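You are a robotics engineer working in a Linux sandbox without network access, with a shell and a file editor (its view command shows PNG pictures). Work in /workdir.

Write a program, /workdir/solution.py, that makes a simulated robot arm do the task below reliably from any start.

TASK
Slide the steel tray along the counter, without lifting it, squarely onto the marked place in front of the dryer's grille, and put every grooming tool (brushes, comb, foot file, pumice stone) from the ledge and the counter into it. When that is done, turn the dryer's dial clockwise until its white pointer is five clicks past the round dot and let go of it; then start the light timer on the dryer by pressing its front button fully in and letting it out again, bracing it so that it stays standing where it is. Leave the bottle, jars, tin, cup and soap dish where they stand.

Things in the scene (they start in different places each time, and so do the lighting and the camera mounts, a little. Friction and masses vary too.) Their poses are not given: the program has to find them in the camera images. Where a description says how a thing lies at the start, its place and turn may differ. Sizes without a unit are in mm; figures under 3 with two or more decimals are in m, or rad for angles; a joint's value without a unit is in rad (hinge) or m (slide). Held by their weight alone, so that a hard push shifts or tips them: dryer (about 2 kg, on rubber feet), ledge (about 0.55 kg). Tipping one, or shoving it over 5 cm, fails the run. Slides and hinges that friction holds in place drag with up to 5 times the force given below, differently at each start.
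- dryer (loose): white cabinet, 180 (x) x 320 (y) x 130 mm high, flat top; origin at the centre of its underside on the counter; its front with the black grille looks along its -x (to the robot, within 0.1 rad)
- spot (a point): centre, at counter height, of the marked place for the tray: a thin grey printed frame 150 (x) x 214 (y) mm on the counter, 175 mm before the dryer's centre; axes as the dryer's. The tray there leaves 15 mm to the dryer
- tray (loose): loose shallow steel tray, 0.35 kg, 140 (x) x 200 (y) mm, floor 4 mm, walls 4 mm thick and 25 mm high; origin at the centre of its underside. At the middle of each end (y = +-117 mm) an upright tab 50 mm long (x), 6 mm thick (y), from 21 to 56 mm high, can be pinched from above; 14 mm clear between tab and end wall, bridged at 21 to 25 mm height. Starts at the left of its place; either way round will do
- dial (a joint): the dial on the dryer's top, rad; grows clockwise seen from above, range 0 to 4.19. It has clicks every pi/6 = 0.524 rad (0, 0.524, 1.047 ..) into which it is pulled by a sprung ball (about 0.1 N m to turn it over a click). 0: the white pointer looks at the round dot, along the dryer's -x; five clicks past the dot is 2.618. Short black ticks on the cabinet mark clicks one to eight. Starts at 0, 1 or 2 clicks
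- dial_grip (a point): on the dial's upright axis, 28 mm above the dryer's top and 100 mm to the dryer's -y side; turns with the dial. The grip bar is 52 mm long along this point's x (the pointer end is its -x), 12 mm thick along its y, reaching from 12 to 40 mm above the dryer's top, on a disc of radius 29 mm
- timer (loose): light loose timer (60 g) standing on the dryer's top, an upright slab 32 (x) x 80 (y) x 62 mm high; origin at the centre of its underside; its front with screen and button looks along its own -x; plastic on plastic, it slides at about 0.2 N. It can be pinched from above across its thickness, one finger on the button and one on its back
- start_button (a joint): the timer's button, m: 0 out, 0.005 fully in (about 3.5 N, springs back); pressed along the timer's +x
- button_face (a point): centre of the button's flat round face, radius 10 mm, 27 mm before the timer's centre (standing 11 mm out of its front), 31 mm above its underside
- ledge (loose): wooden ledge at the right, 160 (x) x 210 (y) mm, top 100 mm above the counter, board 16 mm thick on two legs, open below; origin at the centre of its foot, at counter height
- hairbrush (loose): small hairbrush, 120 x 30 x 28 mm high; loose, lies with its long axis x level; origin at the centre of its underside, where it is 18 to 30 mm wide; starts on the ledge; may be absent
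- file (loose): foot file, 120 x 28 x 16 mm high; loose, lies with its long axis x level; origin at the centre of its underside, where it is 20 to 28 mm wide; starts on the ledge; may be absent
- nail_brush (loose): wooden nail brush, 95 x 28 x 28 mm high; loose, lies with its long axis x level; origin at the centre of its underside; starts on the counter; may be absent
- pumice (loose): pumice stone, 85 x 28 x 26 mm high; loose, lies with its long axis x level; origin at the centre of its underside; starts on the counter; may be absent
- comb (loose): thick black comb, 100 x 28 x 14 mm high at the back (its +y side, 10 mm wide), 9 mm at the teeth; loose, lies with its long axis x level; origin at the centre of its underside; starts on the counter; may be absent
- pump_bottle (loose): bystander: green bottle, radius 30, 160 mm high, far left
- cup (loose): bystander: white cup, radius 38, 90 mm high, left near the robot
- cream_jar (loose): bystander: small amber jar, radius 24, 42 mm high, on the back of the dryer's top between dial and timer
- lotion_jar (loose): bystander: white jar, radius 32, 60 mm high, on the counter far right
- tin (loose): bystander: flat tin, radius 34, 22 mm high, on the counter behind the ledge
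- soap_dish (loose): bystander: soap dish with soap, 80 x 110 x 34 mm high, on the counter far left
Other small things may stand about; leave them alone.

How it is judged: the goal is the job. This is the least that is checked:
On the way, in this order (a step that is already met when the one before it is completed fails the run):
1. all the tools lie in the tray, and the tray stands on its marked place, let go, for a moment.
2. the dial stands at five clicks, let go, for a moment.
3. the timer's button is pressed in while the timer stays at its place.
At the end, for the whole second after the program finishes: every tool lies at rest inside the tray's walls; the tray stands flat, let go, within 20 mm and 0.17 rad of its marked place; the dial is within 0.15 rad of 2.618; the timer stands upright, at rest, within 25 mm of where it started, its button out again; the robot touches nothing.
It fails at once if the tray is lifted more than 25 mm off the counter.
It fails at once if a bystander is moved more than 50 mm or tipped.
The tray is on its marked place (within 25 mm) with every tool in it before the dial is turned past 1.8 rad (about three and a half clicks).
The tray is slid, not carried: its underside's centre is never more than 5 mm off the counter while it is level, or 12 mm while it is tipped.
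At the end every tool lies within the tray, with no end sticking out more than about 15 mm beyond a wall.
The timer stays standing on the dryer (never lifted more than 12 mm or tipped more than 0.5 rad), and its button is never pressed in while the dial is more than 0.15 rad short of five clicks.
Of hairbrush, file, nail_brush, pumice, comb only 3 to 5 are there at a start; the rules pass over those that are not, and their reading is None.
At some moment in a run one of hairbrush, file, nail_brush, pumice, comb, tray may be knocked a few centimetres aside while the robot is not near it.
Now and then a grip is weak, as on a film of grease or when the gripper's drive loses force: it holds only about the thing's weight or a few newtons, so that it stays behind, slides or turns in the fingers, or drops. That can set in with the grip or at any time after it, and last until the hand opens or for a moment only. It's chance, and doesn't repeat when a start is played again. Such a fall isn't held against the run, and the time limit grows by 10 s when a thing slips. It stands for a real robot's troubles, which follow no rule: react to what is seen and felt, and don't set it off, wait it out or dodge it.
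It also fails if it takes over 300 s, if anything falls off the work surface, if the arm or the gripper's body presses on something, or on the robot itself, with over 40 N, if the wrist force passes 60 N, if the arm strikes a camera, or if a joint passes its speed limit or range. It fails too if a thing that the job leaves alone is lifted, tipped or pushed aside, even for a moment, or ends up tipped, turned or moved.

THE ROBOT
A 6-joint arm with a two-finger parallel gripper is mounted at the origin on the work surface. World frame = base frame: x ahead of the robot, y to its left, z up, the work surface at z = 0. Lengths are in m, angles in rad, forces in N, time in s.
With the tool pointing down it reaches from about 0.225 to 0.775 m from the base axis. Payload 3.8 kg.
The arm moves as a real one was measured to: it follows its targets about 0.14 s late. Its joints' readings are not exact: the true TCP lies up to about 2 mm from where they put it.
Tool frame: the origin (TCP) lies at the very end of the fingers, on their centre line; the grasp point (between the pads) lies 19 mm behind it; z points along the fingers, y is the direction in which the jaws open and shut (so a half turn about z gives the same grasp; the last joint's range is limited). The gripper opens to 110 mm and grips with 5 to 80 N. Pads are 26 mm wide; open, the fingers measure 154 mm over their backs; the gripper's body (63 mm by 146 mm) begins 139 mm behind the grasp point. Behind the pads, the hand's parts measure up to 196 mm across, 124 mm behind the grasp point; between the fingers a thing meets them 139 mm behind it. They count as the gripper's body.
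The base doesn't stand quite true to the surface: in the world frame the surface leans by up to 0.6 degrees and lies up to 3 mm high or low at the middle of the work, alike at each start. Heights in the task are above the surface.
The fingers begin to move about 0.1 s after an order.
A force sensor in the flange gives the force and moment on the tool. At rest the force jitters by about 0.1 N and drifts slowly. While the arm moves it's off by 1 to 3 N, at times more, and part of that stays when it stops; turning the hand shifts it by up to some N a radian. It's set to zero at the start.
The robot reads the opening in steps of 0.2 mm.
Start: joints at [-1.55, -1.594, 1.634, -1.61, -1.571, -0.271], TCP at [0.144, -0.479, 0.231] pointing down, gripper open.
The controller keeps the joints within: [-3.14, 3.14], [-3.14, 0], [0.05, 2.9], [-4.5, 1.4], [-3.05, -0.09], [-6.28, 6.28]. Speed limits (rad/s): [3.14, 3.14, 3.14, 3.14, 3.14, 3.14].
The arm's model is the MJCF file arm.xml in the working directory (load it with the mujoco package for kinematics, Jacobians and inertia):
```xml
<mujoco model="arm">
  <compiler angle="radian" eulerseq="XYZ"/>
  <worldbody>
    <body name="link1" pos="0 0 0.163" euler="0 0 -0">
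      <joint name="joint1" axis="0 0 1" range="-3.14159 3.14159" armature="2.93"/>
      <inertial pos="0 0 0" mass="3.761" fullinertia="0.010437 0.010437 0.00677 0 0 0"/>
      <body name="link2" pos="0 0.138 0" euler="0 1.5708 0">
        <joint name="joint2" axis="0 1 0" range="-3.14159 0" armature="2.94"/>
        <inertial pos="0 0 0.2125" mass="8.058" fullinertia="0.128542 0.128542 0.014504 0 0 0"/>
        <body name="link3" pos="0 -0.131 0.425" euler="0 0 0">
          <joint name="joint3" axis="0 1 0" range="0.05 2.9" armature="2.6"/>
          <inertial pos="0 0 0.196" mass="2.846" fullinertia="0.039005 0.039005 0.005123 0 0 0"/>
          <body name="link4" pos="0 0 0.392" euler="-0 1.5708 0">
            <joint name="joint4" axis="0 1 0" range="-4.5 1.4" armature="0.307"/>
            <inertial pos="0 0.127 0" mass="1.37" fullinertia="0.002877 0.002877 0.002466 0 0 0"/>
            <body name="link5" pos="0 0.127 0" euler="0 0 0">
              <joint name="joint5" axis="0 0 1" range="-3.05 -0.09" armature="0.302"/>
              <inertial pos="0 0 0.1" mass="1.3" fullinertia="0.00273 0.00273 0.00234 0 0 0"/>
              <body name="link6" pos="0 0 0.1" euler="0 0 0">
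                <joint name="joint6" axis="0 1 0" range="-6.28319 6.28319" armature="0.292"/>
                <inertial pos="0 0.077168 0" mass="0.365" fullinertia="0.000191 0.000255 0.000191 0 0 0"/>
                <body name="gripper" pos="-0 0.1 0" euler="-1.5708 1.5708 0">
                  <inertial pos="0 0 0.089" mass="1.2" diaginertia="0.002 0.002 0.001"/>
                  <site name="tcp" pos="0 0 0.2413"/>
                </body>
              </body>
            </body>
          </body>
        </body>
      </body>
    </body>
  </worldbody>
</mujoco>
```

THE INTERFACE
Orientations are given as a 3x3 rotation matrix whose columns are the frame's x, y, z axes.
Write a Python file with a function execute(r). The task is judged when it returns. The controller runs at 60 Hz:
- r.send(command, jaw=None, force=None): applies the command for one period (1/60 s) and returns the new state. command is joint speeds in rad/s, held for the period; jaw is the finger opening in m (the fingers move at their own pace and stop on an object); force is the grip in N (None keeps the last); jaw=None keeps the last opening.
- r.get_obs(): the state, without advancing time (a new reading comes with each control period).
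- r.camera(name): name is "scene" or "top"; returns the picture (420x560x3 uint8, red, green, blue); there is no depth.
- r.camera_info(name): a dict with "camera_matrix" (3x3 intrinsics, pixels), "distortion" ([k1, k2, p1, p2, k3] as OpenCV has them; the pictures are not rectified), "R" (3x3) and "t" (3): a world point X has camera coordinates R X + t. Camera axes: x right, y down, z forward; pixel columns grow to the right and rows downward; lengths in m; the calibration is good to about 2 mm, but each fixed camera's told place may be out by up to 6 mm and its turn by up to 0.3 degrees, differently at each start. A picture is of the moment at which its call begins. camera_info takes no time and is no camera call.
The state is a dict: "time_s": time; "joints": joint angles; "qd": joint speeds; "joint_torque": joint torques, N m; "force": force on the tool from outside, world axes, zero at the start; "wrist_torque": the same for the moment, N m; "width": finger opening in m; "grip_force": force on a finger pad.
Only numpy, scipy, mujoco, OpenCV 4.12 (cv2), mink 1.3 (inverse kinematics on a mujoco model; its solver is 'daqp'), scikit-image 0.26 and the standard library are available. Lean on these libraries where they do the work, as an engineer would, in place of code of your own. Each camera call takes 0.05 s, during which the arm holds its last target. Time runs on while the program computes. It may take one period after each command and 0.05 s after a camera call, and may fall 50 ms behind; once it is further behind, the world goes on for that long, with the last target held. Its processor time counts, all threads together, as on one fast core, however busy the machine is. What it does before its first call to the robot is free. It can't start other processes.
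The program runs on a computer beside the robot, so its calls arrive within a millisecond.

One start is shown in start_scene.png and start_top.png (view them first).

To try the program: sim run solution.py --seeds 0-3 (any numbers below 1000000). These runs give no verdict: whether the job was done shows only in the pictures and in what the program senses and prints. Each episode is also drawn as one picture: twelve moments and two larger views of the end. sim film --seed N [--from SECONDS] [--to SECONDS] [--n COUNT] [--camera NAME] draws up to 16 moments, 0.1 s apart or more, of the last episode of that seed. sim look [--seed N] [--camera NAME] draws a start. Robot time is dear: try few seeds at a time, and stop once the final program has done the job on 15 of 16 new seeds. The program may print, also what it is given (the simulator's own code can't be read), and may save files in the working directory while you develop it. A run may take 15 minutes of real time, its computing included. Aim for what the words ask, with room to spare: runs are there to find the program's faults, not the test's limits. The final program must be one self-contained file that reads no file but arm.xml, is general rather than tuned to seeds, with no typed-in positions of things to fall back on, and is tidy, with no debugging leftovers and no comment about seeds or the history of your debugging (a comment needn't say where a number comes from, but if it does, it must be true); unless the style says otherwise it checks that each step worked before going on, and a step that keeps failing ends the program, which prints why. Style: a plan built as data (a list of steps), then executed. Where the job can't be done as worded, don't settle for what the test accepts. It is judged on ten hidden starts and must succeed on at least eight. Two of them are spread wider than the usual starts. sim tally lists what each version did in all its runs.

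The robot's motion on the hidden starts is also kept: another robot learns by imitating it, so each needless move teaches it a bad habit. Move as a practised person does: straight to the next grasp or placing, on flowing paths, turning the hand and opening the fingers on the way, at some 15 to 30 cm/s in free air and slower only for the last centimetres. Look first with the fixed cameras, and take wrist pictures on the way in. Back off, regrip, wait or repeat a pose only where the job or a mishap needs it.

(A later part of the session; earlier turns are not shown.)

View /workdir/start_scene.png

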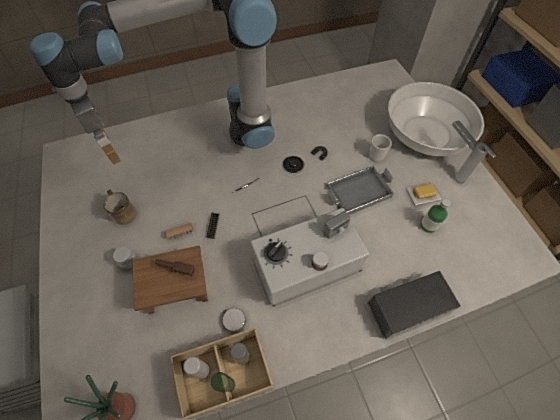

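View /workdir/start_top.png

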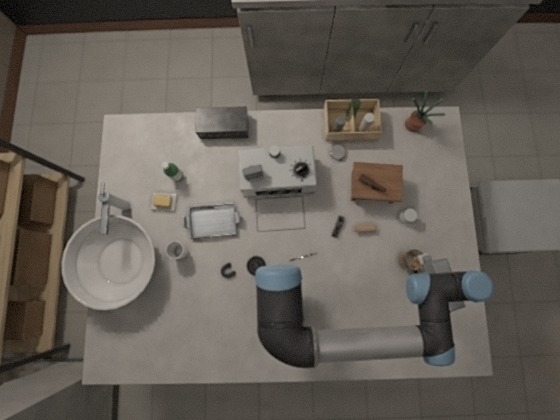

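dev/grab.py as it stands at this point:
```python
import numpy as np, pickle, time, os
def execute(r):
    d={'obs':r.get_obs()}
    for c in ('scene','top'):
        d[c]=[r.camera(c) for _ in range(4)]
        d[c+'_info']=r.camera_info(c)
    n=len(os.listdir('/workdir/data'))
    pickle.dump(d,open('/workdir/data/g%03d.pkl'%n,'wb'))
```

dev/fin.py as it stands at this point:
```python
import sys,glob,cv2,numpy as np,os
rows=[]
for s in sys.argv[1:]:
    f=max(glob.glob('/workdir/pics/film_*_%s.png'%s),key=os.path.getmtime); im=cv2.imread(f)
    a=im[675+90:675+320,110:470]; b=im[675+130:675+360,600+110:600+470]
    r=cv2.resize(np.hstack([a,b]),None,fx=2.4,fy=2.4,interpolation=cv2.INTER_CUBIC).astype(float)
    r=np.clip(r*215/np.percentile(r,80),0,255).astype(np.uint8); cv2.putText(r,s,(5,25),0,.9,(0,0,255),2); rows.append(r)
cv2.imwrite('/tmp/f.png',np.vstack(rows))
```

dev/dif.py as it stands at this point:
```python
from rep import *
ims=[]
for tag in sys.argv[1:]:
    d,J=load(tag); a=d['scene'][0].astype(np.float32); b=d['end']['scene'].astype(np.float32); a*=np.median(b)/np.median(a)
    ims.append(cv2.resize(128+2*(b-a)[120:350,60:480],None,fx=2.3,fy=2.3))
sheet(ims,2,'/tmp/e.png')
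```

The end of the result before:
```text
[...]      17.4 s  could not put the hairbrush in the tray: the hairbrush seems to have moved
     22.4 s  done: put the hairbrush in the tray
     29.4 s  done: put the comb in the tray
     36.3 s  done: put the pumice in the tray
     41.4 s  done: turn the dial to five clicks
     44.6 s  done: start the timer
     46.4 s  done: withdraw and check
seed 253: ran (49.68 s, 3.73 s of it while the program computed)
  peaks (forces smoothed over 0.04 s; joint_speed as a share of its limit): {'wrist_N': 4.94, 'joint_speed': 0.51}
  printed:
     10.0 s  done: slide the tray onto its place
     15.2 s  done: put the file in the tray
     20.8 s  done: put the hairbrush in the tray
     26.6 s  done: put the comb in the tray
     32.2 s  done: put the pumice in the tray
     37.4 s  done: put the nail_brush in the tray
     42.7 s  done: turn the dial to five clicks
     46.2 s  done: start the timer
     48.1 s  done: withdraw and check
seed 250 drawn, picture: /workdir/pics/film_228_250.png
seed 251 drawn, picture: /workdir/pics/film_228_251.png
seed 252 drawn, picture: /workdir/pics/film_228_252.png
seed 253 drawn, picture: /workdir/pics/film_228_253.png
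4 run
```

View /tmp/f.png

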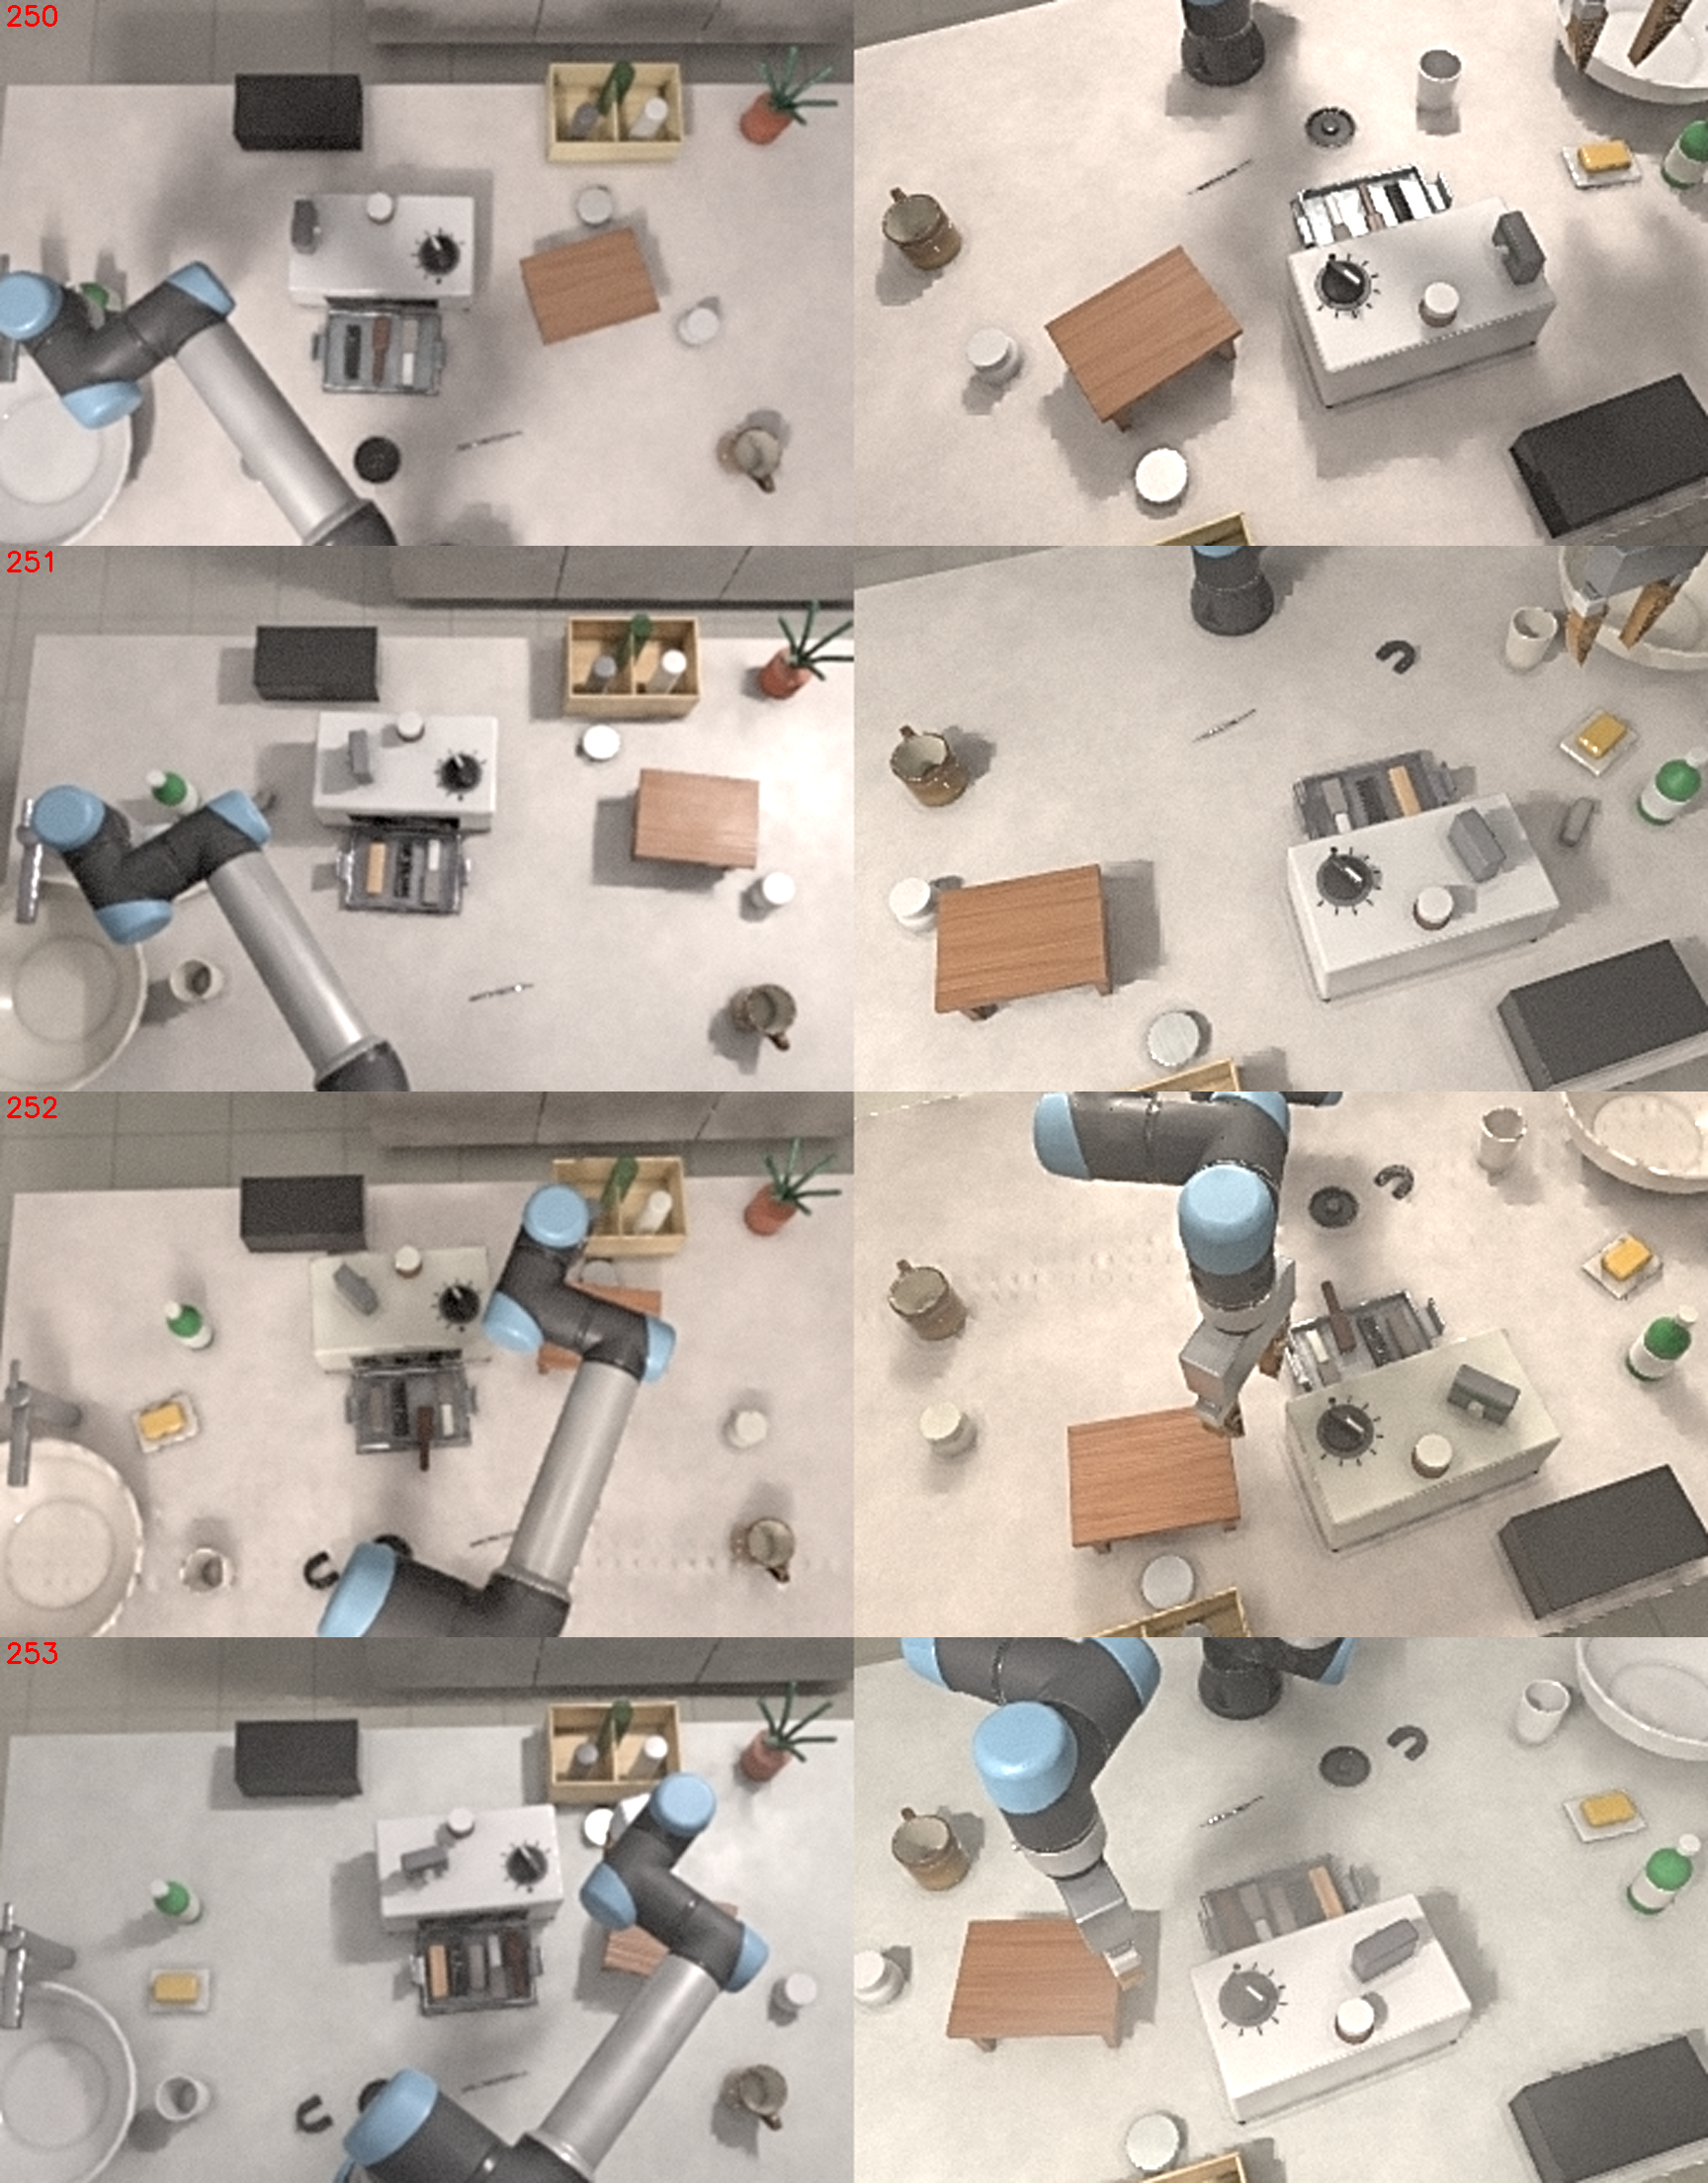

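```bash
cd /workdir; sim film --seed 252 --from 15.5 --to 24 --n 16 --camera top | tail -2; cat dev/wrap.py dev/why.py dev/rep.py; ls dev
```

View /workdir/pics/film_228_251.png

```text
picture: /workdir/pics/part_6_252.png
import sys,pickle,os,time,traceback; sys.path.insert(0,'/workdir')
import numpy as np, solution as so
class Log:
    def __init__(s,r): s.r=r; s.L=[]; s.P=[]; s.job=None
    def get_obs(s): s.o=s.r.get_obs(); s.o0=s.o; return s.o
    def send(s,v,jaw=None,force=None):
        s.o=s.r.send(v,jaw=jaw,force=force); s.L.append((s.o,s.job.arm.pose.copy(),jaw,force)); return s.o
    def camera_info(s,c): return s.r.camera_info(c)
    def camera(s,c): im=s.r.camera(c); s.P.append((c,s.o,im)); return im
def execute(r):
    R=Log(r); init=so.Job.__init__; calls=[]
    def i2(self,rb): init(self,rb); R.job=self
    so.Job.__init__=i2
    sm=so.Scene.seems_moved; rf=so.Scene.refine; last=[None]
    def rf2(s,*a,**k): last[0]=rf(s,*a,**k); return last[0]
    def sm2(s,n,v):
        last[0]=None; m=sm(s,n,v); f=last[0]
        calls.append(dict(t=R.o['time_s'],name=n,things={k:(t.pose.copy(),t.z) for k,t in s.things.items()},pic=len(R.P),nv=len(v),moved=m,fit=f and (f.share,f.gain,f.visible,f.thing.pose-s[n].pose)))
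        return m
    so.Scene.refine=rf2; so.Scene.seems_moved=sm2
    try: so.execute(R)
    except Exception: traceback.print_exc(file=sys.stdout)
    S=R.job.scene; end={c:r.camera(c) for c in('scene','top')}
    tag='%04d'%(int(abs(r.camera_info('top')['t'][0])*1e7)%10000); print('log',tag)
    pickle.dump(dict(L=R.L,P=R.P,calls=calls,end=end,endobs=R.o,obs=R.o0,scene=[p[2] for p in R.P[:2]],top=[p[2] for p in R.P[2:4]],scene_info=r.camera_info('scene'),top_info=r.camera_info('top'),
       cams={c:(k.R,k.eye) for c,k in R.job.cameras.items()},things={k:(t.pose.copy(),t.z) for k,t in S.things.items()},spot=S.spot.pose,light=S.light),open('/workdir/data/r%s.pkl'%tag,'wb'))
import sys,pickle; sys.path.insert(0,'/workdir')
from rep import *
R={x[0][-8:-4]:x for x in pickle.load(open('/tmp/st.pkl','rb'))}; tag,n=sys.argv[1:3]
_,_,S,V=R[tag]; S.things.pop(n,None); ims=[]
def acc(r):
    e=S.refine(r.thing,V,0,[(-.015,0,0),(.015,0,0)]); a=S.is_new_tool(r,V)
    print(r.thing.pose.round(3),'sh %.2f g %d rest %.2f vis %.2f l %.2f ends %.2f'%(r.share,r.gain,r.rest,r.visible,r.lightness,e.gain/r.gain),r.colours.mean(1),warmth(r.colours),is_tool(r),a)
    ims.extend(crop(v,[r.thing],r.thing.origin,24,10) for v in V); return a
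S.find_tool(n,V,[.1 if n in('file','hairbrush') else 0.],(.26,.72,-.58,S['soap_dish'].pose[1]),acc)
if ims: sheet(ims,4,'/tmp/c.png')
import sys,pickle; sys.path.insert(0,'/workdir')
from solution import *
from t5 import Still
from common import save
def load(tag):
    d=pickle.load(open('/workdir/data/r%s.%s'%(tag,'bak' if tag[0]=='d' else 'pkl'),'rb')); J=Job(Still(d))
    for c,(R,e) in d['cams'].items(): J.cameras[c].R,J.cameras[c].eye=R,e
    J.scene.light=d['light']; J.scene.spot=Thing('tray',d['spot']); J.scene.things={k:Thing(k,p,z) for k,(p,z) in d['things'].items()}
    return d,J
def view(d,J,i):
    c,o,im=d['P'][i]; J.arm.state=o; return View(J.cameras[c],im.astype(np.float32),J.arm.hulls())
def crop(v,things,at,r,sc,draw=True):
    c=np.round(v.camera.project(at)).astype(int)-r
    a=cv2.resize(v.rgb[max(c[1],0):c[1]+2*r,max(c[0],0):c[0]+2*r]*190,(2*r*sc,)*2,interpolation=cv2.INTER_CUBIC)
    m=cv2.resize(v.arm[max(c[1],0):c[1]+2*r,max(c[0],0):c[0]+2*r],(2*r*sc,)*2,interpolation=cv2.INTER_NEAREST); a[m>0,1]+=25
    for t in things if draw else []:
        for f in t.shape.tops[(1 if t.name=='tray' else 0):]:
            p=t.to_world(t.shape.corners[t.shape.faces[f]])
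            cv2.polylines(a,[((v.camera.project(p)-c+.5)*sc*16-8).astype(np.int32)],1,(255,0,0) if t.name in TOOLS else (0,0,255),1,8,4)
    return a
def sheet(ims,n,path):
    ims=ims+[ims[0]*0]*(-len(ims)%n); save(path,np.vstack([np.hstack(ims[i:i+n]) for i in range(0,len(ims),n)]))
def plot(d,path,t0=0,t1=999):
    L=[l for l in d['L'] if t0<=l[0]['time_s']<=t1]; t=np.array([l[0]['time_s'] for l in L]); im=np.full((900,2000,3),255,np.uint8); X=(t-t[0])/(t[-1]-t[0])*1990
    def ln(y,c): cv2.polylines(im,[(np.c_[X,y]*16).astype(np.int32)],0,c,1,16,4)
    F=np.array([l[0]['force'] for l in L])
    for k in range(-20,21,10): ln(X*0+200-k*8,(220,220,220))
    for k,c in enumerate(((255,0,0),(0,160,0),(0,0,255))): ln(200-F[:,k]*8,c)
    ln(650-np.array([l[0]['width'] for l in L])*2500,(0,0,0)); ln(650-np.array([l[0]['grip_force'] for l in L])*4,(255,0,255)); ln(890-np.array([l[1][2] for l in L])*900,(0,0,255))
    for s in range(int(t[0])+1,int(t[-1])+1): cv2.putText(im,str(s),(int((s-t[0])/(t[-1]-t[0])*1990),15),0,.4,(0,0,0))
    save(path,im)
if __name__=='__main__':
    d,J=load(sys.argv[1]); ims=[]
    for c in d['calls']:
        f=c['fit']; print('%.1f %-10s nv%d %s'%(c['t'],c['name'],c['nv'],'MOVED' if c['moved'] else '     '),f and 'share %.2f gain %d vis %.2f d %s'%(f[0],f[1],f[2],(f[3]*1000).round(1)))
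        if c['name']=='tray' or c['nv']==1 or c['moved']:
            th=[Thing(k,p,z) for k,(p,z) in c['things'].items()]
            for i in range(c['pic']-c['nv'],c['pic']):
                a=crop(view(d,J,i),th,np.r_[c['things'][c['name']][0][:2],c['things'][c['name']][1]],40,4); cv2.putText(a,'%.1f %s'%(c['t'],c['name']),(3,15),0,.5,(255,255,0)); ims.append(a)
    sheet(ims,6,'/tmp/c.png'); plot(d,'/tmp/d.png')
before_tidy.py
cb.py
cmp.py
common.py
cor.py
cr.py
dif.py
dist.py
dl.py
dl2.py
dr.py
dry.py
e1.py
e10.py
e11.py
e12.py
e13.py
e14.py
e15.py
e16.py
e17.py
e18.py
e19.py
e2.py
e20.py
e21.py
e22.py
e23.py
e24.py
e25.py
e26.py
e27.py
e28.py
e29.py
e3.py
e30.py
e31.py
e32.py
e4.py
e5.py
e6.py
e7.py
e8.py
e9.py
ed.py
ends.py
explore.pkl
explore.py
fake.py
fin.py
gr.py
grab.py
jar.py
lay.py
lost.py
lost2.py
lost3.py
lost4.py
lost5.py
lost6.py
lost7.py
lost8.py
miss.py
mon.py
ov.py
p1.py
pc.py
pc2.py
pk.py
pl.py
pp.py
ref.pkl
rep.py
ser.py
sl.py
sol_a.py
sol_b.py
sol_c.py
sol_d.py
sol_e.py
st.py
st0.pkl
st1.pkl
st2.py
st3.py
st4.pkl
st5.pkl
st6.pkl
st7.py
sv.py
t1.py
t2.py
t3.py
t4.py
t5.py
tc.py
tilt.py
tilt2.py
tq.py
tr.py
trk.py
v1.py
v2.py
v3.py
why.py
wrap.py
wrapd.py
z.py
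```

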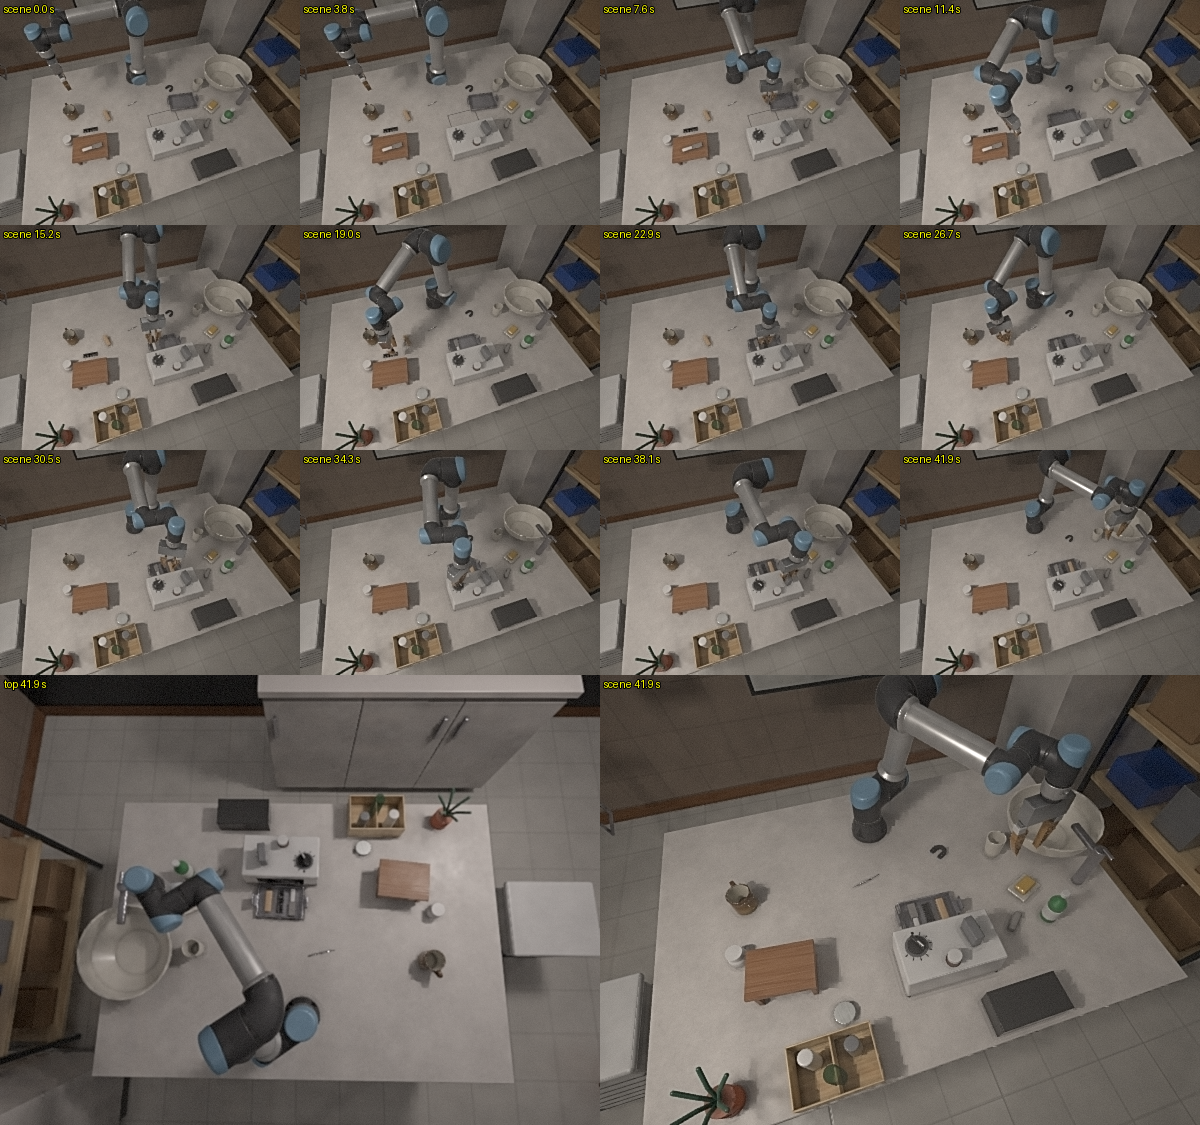

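View /workdir/pics/part_6_252.png

```bash
cd /workdir; cat dev/grab.py dev/pc.py; sed -n 328,414p solution.py; ls data | wc -l
```

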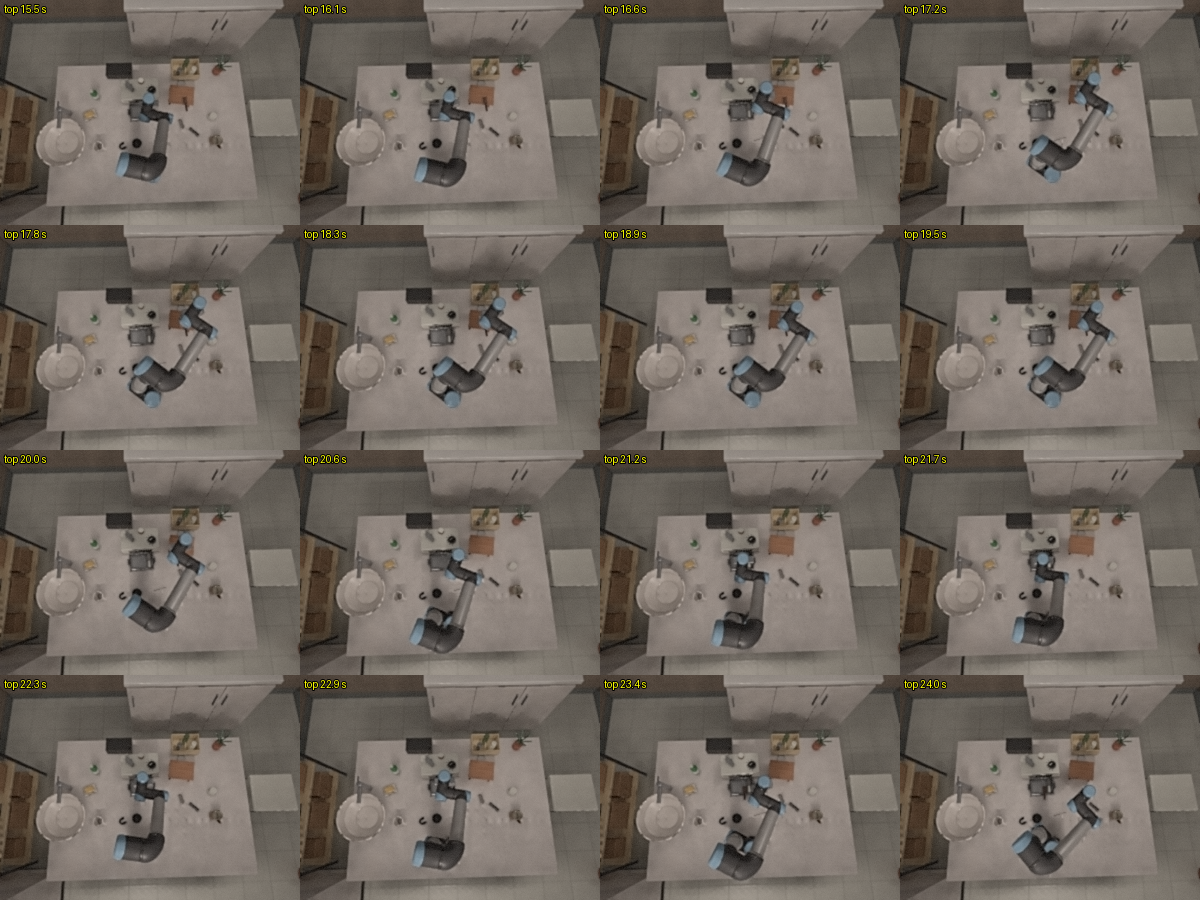

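```text
import pickle
def execute(r):
    d={'obs':r.get_obs()}
    for c in ('scene','top'):
        d[c]=[r.camera(c) for _ in range(2)]
        d[c+'_info']=r.camera_info(c)
    pickle.dump(d,open('/workdir/data/gn%03d.pkl'%(int(abs(d['top_info']['t'][0])*1e7)%1000),'wb'))
import sys,pickle; sys.path.insert(0,'/workdir')
from rep import *
import solution as so
from multiprocessing import Pool
def one(x):
    f,_,S,V=x; tag=f[-8:-4]; out=[]
    truth={n:S[n] for n in S.tools}
    if tag=='2317': truth['pumice']=Thing('pumice',np.array([.409,-.336,1.5]))
    full=dict(S.things)
    for n in('comb','nail_brush','pumice'):
        order=['comb','nail_brush','lotion_jar','pumice']; S.things={k:t for k,t in full.items() if k not in order[order.index(n):]}
        def acc(r):
            t=r.thing; e=S.refine(t,V,0,lengthwise(.015)[1:]); s=S.refine(t,V,0,[(0,-.008,0),(0,.008,0)])
            vis=[Patch(v,t,S.light,S.surroundings(t),None,S.spot).visible for v in V]
            ok=t.pose[0]>=WORK_AREA[0]-.01 and S.clear_of(['dryer',*BYSTANDERS],.025)(t.origin) and S.clear_of(['ledge','tray'],0)(t.origin) and has_tool_colours(r)
            true=n in truth and truth[n].offset_from(t)[0]<.02
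            if ok and e and s: out.append((tag,n,true,S.is_new_tool(r,V),r.share,r.gain,r.rest,r.lightness,e.gain/r.gain,s.gain/r.gain,*vis,r.colours.mean(),*t.pose[:2]))
            return False
        S.find_tool(n,V,[0.],(.26,.72,-.58,S['pump_bottle'].pose[1]+.025),acc)
    return out
if __name__=='__main__':
    O=sum(Pool(4).map(one,pickle.load(open('dev/st6.pkl','rb'))),[]); pickle.dump(O,open('/tmp/pc.pkl','wb'))
    np.set_printoptions(precision=2,suppress=True,linewidth=200)
    print('share gain rest light ends sides visS visT col x y')
    for n in('comb','nail_brush','pumice'):
        T=sorted([o for o in O if o[1]==n and o[2]],key=lambda o:o[5]); Fa=sorted([o for o in O if o[1]==n and not o[2]],key=lambda o:-o[4])
        print(n,len(T),len(Fa))
        for o in T[:14]+[o for o in T[14:] if o[4]<.45]: print('  T',o[0],o[3],np.array(o[4:]))
        for o in Fa[:25]: print('  F',o[0],o[3],np.array(o[4:]))
def colour_cue(name, rgb):
    """How much each pixel has the colour of a thing's top, from 0 to 1."""
    light, warm = rgb.mean(-1), warmth(rgb)
    if name in ("dial", "comb"):
        return ramp(light, 0.85 if name == "dial" else 0.6, 0.35) * ramp(warm, 0.25, 0.15)
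    if name in ("ledge", "nail_brush"):
        return ramp(warm, 0.06, 0.16)
    if name == "soap_dish":
        return ramp(warm, 0.15, 0.3) * ramp(rgb[..., 1] / (rgb[..., 0] + 0.01), 0.7, 0.8)
    if name == "hairbrush":
        return ramp(light, 0.7, 0.35) * ramp(warm, 0.04, 0.1)
    if name == "timer":
        return ramp(light, 0.95, 0.75) * ramp(warm, 0.02, -0.02)
    if name == "pumice":
        return ramp(light, 0.95, 0.65) * ramp(warm, 0.12, 0.07)
    if name == "file":
        return ramp(warm, 0.18, 0.06)
    if name == "pump_bottle":
        return ramp(rgb[..., 1] / (rgb[..., 0] + 0.01), 1.1, 1.4)
    return np.zeros_like(light)


SEARCH_STEP = 0.004


def make_templates(shape):
    """Per yaw, a template of the outline's edge directions and of inside against surroundings."""
    half, fine = int(shape.radius / SEARCH_STEP) + 5, 4
    size, templates = 2 * half + 1, []
    turns = int(np.clip(shape.radius * shape.period / 0.007, 1, 60))
    for yaw in np.arange(turns) * shape.period / turns:
        inside = np.zeros((size * fine,) * 2, np.uint8)
        for outline, _, _ in shape.outlined:
            pixels = outline @ rot(yaw)[:2, :2].T / SEARCH_STEP
            fill_hull(inside, (pixels + half + 0.5) * fine - 0.5, 1)
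        ring = grow(inside, 3 * fine) - inside
        inside, ring = (cv2.resize(m.astype(np.float32), (size, size), interpolation=cv2.INTER_AREA)
                        for m in (inside, ring))
        edges = edge_directions(inside[..., None], np.inf)
        edges /= np.linalg.norm(edges, axis=-1).sum()
        templates.append((yaw, np.dstack([edges, inside / inside.sum() - ring / ring.sum()])))
    return templates


def edge_directions(image, saturation):
    """Edges as (cos, sin) of twice their angle, so that light-dark and dark-light look alike."""
    gx, gy = (cv2.Sobel(image, cv2.CV_32F, *d, scale=1 / 8).reshape(image.shape)
              for d in ((1, 0), (0, 1)))
    edges = np.dstack([(gx * gx - gy * gy).mean(-1), 2 * (gx * gy).mean(-1)])
    strength = np.sqrt(np.linalg.norm(edges, axis=-1, keepdims=True)) + 1e-6
    return edges / strength / (1 + strength / saturation)


TEMPLATES = {name: make_templates(shape) for name, shape in SHAPES.items()
             if name not in ("dryer", "tray_walls")}


def candidates(name, views, area, z, others=(), count=1, allowed=None, apart=0.016, cues=None):
    """The likeliest rough poses of a thing whose origin lies within an area, best first.

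    cues: per view, a picture that is bright where the thing may be; else its colour is the cue.
    """
    shape, templates, saturation = SHAPES[name], TEMPLATES[name], 0.04
    pad = (len(templates[0][1]) // 2) * SEARCH_STEP
    points = grid(np.add(area, [-pad, pad, -pad, pad]), SEARCH_STEP, z + shape.outlined[-1][2])
    features, seen = 0, 0
    for view in views:
        pixels = view.camera.project(points)
        rgb = sample(view.rgb, pixels)
        visible = 1 - sample(view.hidden(others).astype(np.float32), pixels)[..., None]
        cue = sample(cues[view], pixels) if cues else colour_cue(name, rgb)
        features += visible * np.dstack([edge_directions(rgb, saturation) / saturation, cue])
        seen += visible
    features = (features / np.maximum(seen, 1)).astype(np.float32)
    scores = np.array([cv2.matchTemplate(features, t, cv2.TM_CCORR) for _, t in templates])
    margin = len(templates[0][1]) // 2
    points = points[margin:-margin, margin:-margin]
    best, found = scores.max(0), []
    if allowed:
        best[~allowed(points)] = -1
    for _ in range(count):
        at = np.unravel_index(best.argmax(), best.shape)
        yaw = templates[scores[:, at[0], at[1]].argmax()][0]
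        found.append((best[at], Thing(name, np.r_[points[at][:2], yaw], z)))
        best[np.linalg.norm(points - points[at], axis=-1) < apart] = -1
    return found

185
```

```bash
cd /workdir; export OPENBLAS_NUM_THREADS=1 OMP_NUM_THREADS=1 PYTHONUNBUFFERED=1; sim run dev/grab.py --seeds 251 | tail -3; ls -t data | head -2; sim run dev/wrap.py --seeds 252 | tail -20; python dev/fin.py 252
```

```text
seed 251: ran (1.5 s)
  peaks (forces smoothed over 0.04 s; joint_speed as a share of its limit): {'wrist_N': 0.03, 'joint_speed': 0.0}
1 run
gn153.pkl
r9028.pkl
seed 252: ran (47.63 s, 6.6 s of it while the program computed)
  peaks (forces smoothed over 0.04 s; joint_speed as a share of its limit): {'wrist_N': 4.95, 'joint_speed': 0.41}
  printed:
      9.8 s  done: slide the tray onto its place
     15.1 s  done: put the file in the tray
     16.8 s  could not put the hairbrush in the tray: the hairbrush seems to have moved
     21.8 s  done: put the hairbrush in the tray
     28.9 s  done: put the comb in the tray
     35.5 s  done: put the pumice in the tray
     40.5 s  done: turn the dial to five clicks
     43.8 s  done: start the timer
     45.5 s  done: withdraw and check
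    log 6773
seed 252 drawn, picture: /workdir/pics/film_230_252.png
1 run
```

```bash
cd /workdir; export OPENBLAS_NUM_THREADS=1 OMP_NUM_THREADS=1 PYTHONUNBUFFERED=1; cat > dev/q1.py <<'E'
from rep import *
d,J=load('6773'); ims=[]
for c in d['calls']: print('%.1f'%c['t'],c['name'],c['moved'],c['pic'],c['fit'], c['things'].get('hairbrush'))
for i,(c,o,im) in enumerate(d['P']): print(i,c,'%.1f'%o['time_s'],end=' | ')
th=[c for c in d['calls'] if c['name']=='hairbrush']
for i,(c,o,im) in enumerate(d['P']):
    if i in(0,2) or 15<o['time_s']<19.5:
        k=th[0] if i<th[0]['pic'] else th[-1]
        a=crop(view(d,J,i),[Thing('hairbrush',*k['things']['hairbrush'])],np.r_[th[0]['things']['hairbrush'][0][:2],.1],36,6); cv2.putText(a,'%d %.1f'%(i,o['time_s']),(3,15),0,.6,(255,255,0)); ims.append(a)
    elif o['time_s']>23 and (c=='top' or o['time_s']<27) and len(ims)<16:
        a=crop(view(d,J,i),[J.scene['hairbrush']],J.scene['tray'].origin,36,6); cv2.putText(a,'%d %.1f'%(i,o['time_s']),(3,15),0,.6,(255,255,0)); ims.append(a)
sheet(ims,4,'/tmp/c.png')
E
python dev/q1.py
cat > dev/why2.py <<'E'
import sys,pickle; sys.path.insert(0,'/workdir')
from rep import *
tag,n=sys.argv[1:3]; d=pickle.load(open('data/%s.pkl'%tag,'rb')); J=Job(Still(d)); V=J.look(shots=2); S=J.scene; S.survey(V,J.arm.hand()); print({k:t.pose.round(3) for k,t in S.things.items()})
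S.things.pop(n,None); ims=[]
def acc(r):
    e=S.refine(r.thing,V,0,[(-.015,0,0),(.015,0,0)]); a=S.is_new_tool(r,V)
    print(r.thing.pose.round(3),'sh %.2f g %d rest %.2f vis %.2f l %.2f ends %.2f'%(r.share,r.gain,r.rest,r.visible,r.lightness,e.gain/r.gain),r.colours.mean(1),warmth(r.colours),is_tool(r),a)
    ims.extend(crop(v,[r.thing],r.thing.origin,24,8) for v in V); return a
area=(.26,.72,-.58,S['pump_bottle'].pose[1]+.025)
for s,t in candidates(n,V,area,0.,S.others(),7,None,.06): print(s,t.pose)
S.find_tool(n,V,[.1 if n in('file','hairbrush') else 0.],area,acc)
if ims: sheet(ims,4,'/tmp/e.png')
E
python dev/why2.py gn153 pumice
```

View /tmp/c.png

View /tmp/e.png

```text
6.0 tray False 5 None (array([ 0.57516355, -0.30011461,  0.15483905]), 0.1)
10.8 file False 8 None (array([ 0.57516355, -0.30011461,  0.15483905]), 0.1)
11.7 tray False 10 None (array([ 0.57516355, -0.30011461,  0.15483905]), 0.1)
13.5 tray False 11 None (array([ 0.57516355, -0.30011461,  0.15483905]), 0.1)
16.5 hairbrush True 12 None (array([ 0.57516355, -0.30011461,  0.15483905]), 0.1)
18.4 tray False 16 None (array([ 0.58732022, -0.28281307,  3.19424079]), 0.1)
20.2 tray False 17 None None
23.7 comb False 18 None (array([0.49713378, 0.05667877, 3.18733962]), 0.004)
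24.4 tray False 20 None (array([0.49713378, 0.05667877, 3.18733962]), 0.004)
27.7 tray False 21 None (array([0.49469744, 0.05257463, 9.38686928]), 0.004)
30.6 pumice False 22 None (array([0.49469744, 0.05257463, 9.38686928]), 0.004)
31.5 tray False 24 None (array([0.49469744, 0.05257463, 9.38686928]), 0.004)
34.3 tray False 25 None (array([0.49469744, 0.05257463, 9.38686928]), 0.004)
37.7 tray False 27 None (array([0.49469744, 0.05257463, 9.38686928]), 0.004)
45.5 tray False 31 None (array([0.49469744, 0.05257463, 9.38686928]), 0.004)
0 scene 0.0 | 1 scene 0.0 | 2 top 0.0 | 3 top 0.0 | 4 scene 6.0 | 5 scene 9.8 | 6 top 9.8 | 7 scene 10.8 | 8 scene 11.7 | 9 top 11.7 | 10 scene 13.5 | 11 scene 16.5 | 12 scene 16.8 | 13 top 16.8 | 14 scene 18.4 | 15 top 18.4 | 16 scene 20.2 | 17 scene 23.7 | 18 scene 24.4 | 19 top 24.4 | 20 scene 27.7 | 21 scene 30.6 | 22 scene 31.5 | 23 top 31.5 | 24 scene 34.3 | 25 scene 37.7 | 26 top 37.7 | 27 scene 42.4 | 28 top 42.4 | 29 scene 45.5 | 30 top 45.5 | {'dryer': array([ 0.653,  0.097, -0.022]), 'dial': array([ 0.628, -0.002, -1.069]), 'ledge': array([ 0.563, -0.419,  3.031]), 'tray': array([0.366, 0.29 , 3.001]), 'pump_bottle': array([0.62 , 0.501, 0.   ]), 'soap_dish': array([0.474, 0.49 , 0.468]), 'cup': array([0.267, 0.455, 0.   ]), 'timer': array([0.646, 0.168, 4.841]), 'cream_jar': array([0.705, 0.083, 0.   ]), 'file': array([ 0.577, -0.405,  1.61 ]), 'comb': array([ 0.397, -0.423,  1.466]), 'nail_brush': array([ 0.322, -0.295,  0.215]), 'lotion_jar': array([ 0.449, -0.573,  0.   ])}
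0.78949934 [0.536     0.028     1.8188168]
0.74375284 [ 0.456      -0.42        1.48812284]
0.7313693 [0.536      0.164      1.48812284]
0.70535344 [0.532      0.088      1.32277585]
0.67367625 [0.54       0.232      1.48812284]
0.6058471 [ 0.464      -0.352       1.32277585]
0.6055517 [ 0.328      -0.272       0.16534698]
[0.554 0.029 1.554] sh 0.46 g 109 rest 0.48 vis 0.44 l 0.73 ends 0.81 [0.53935638] [0.00724451] False False
[0.558 0.19  1.589] sh 0.06 g 9 rest 0.56 vis 0.47 l 0.95 ends -0.13 [0.56369119] [0.00701543] False False
```

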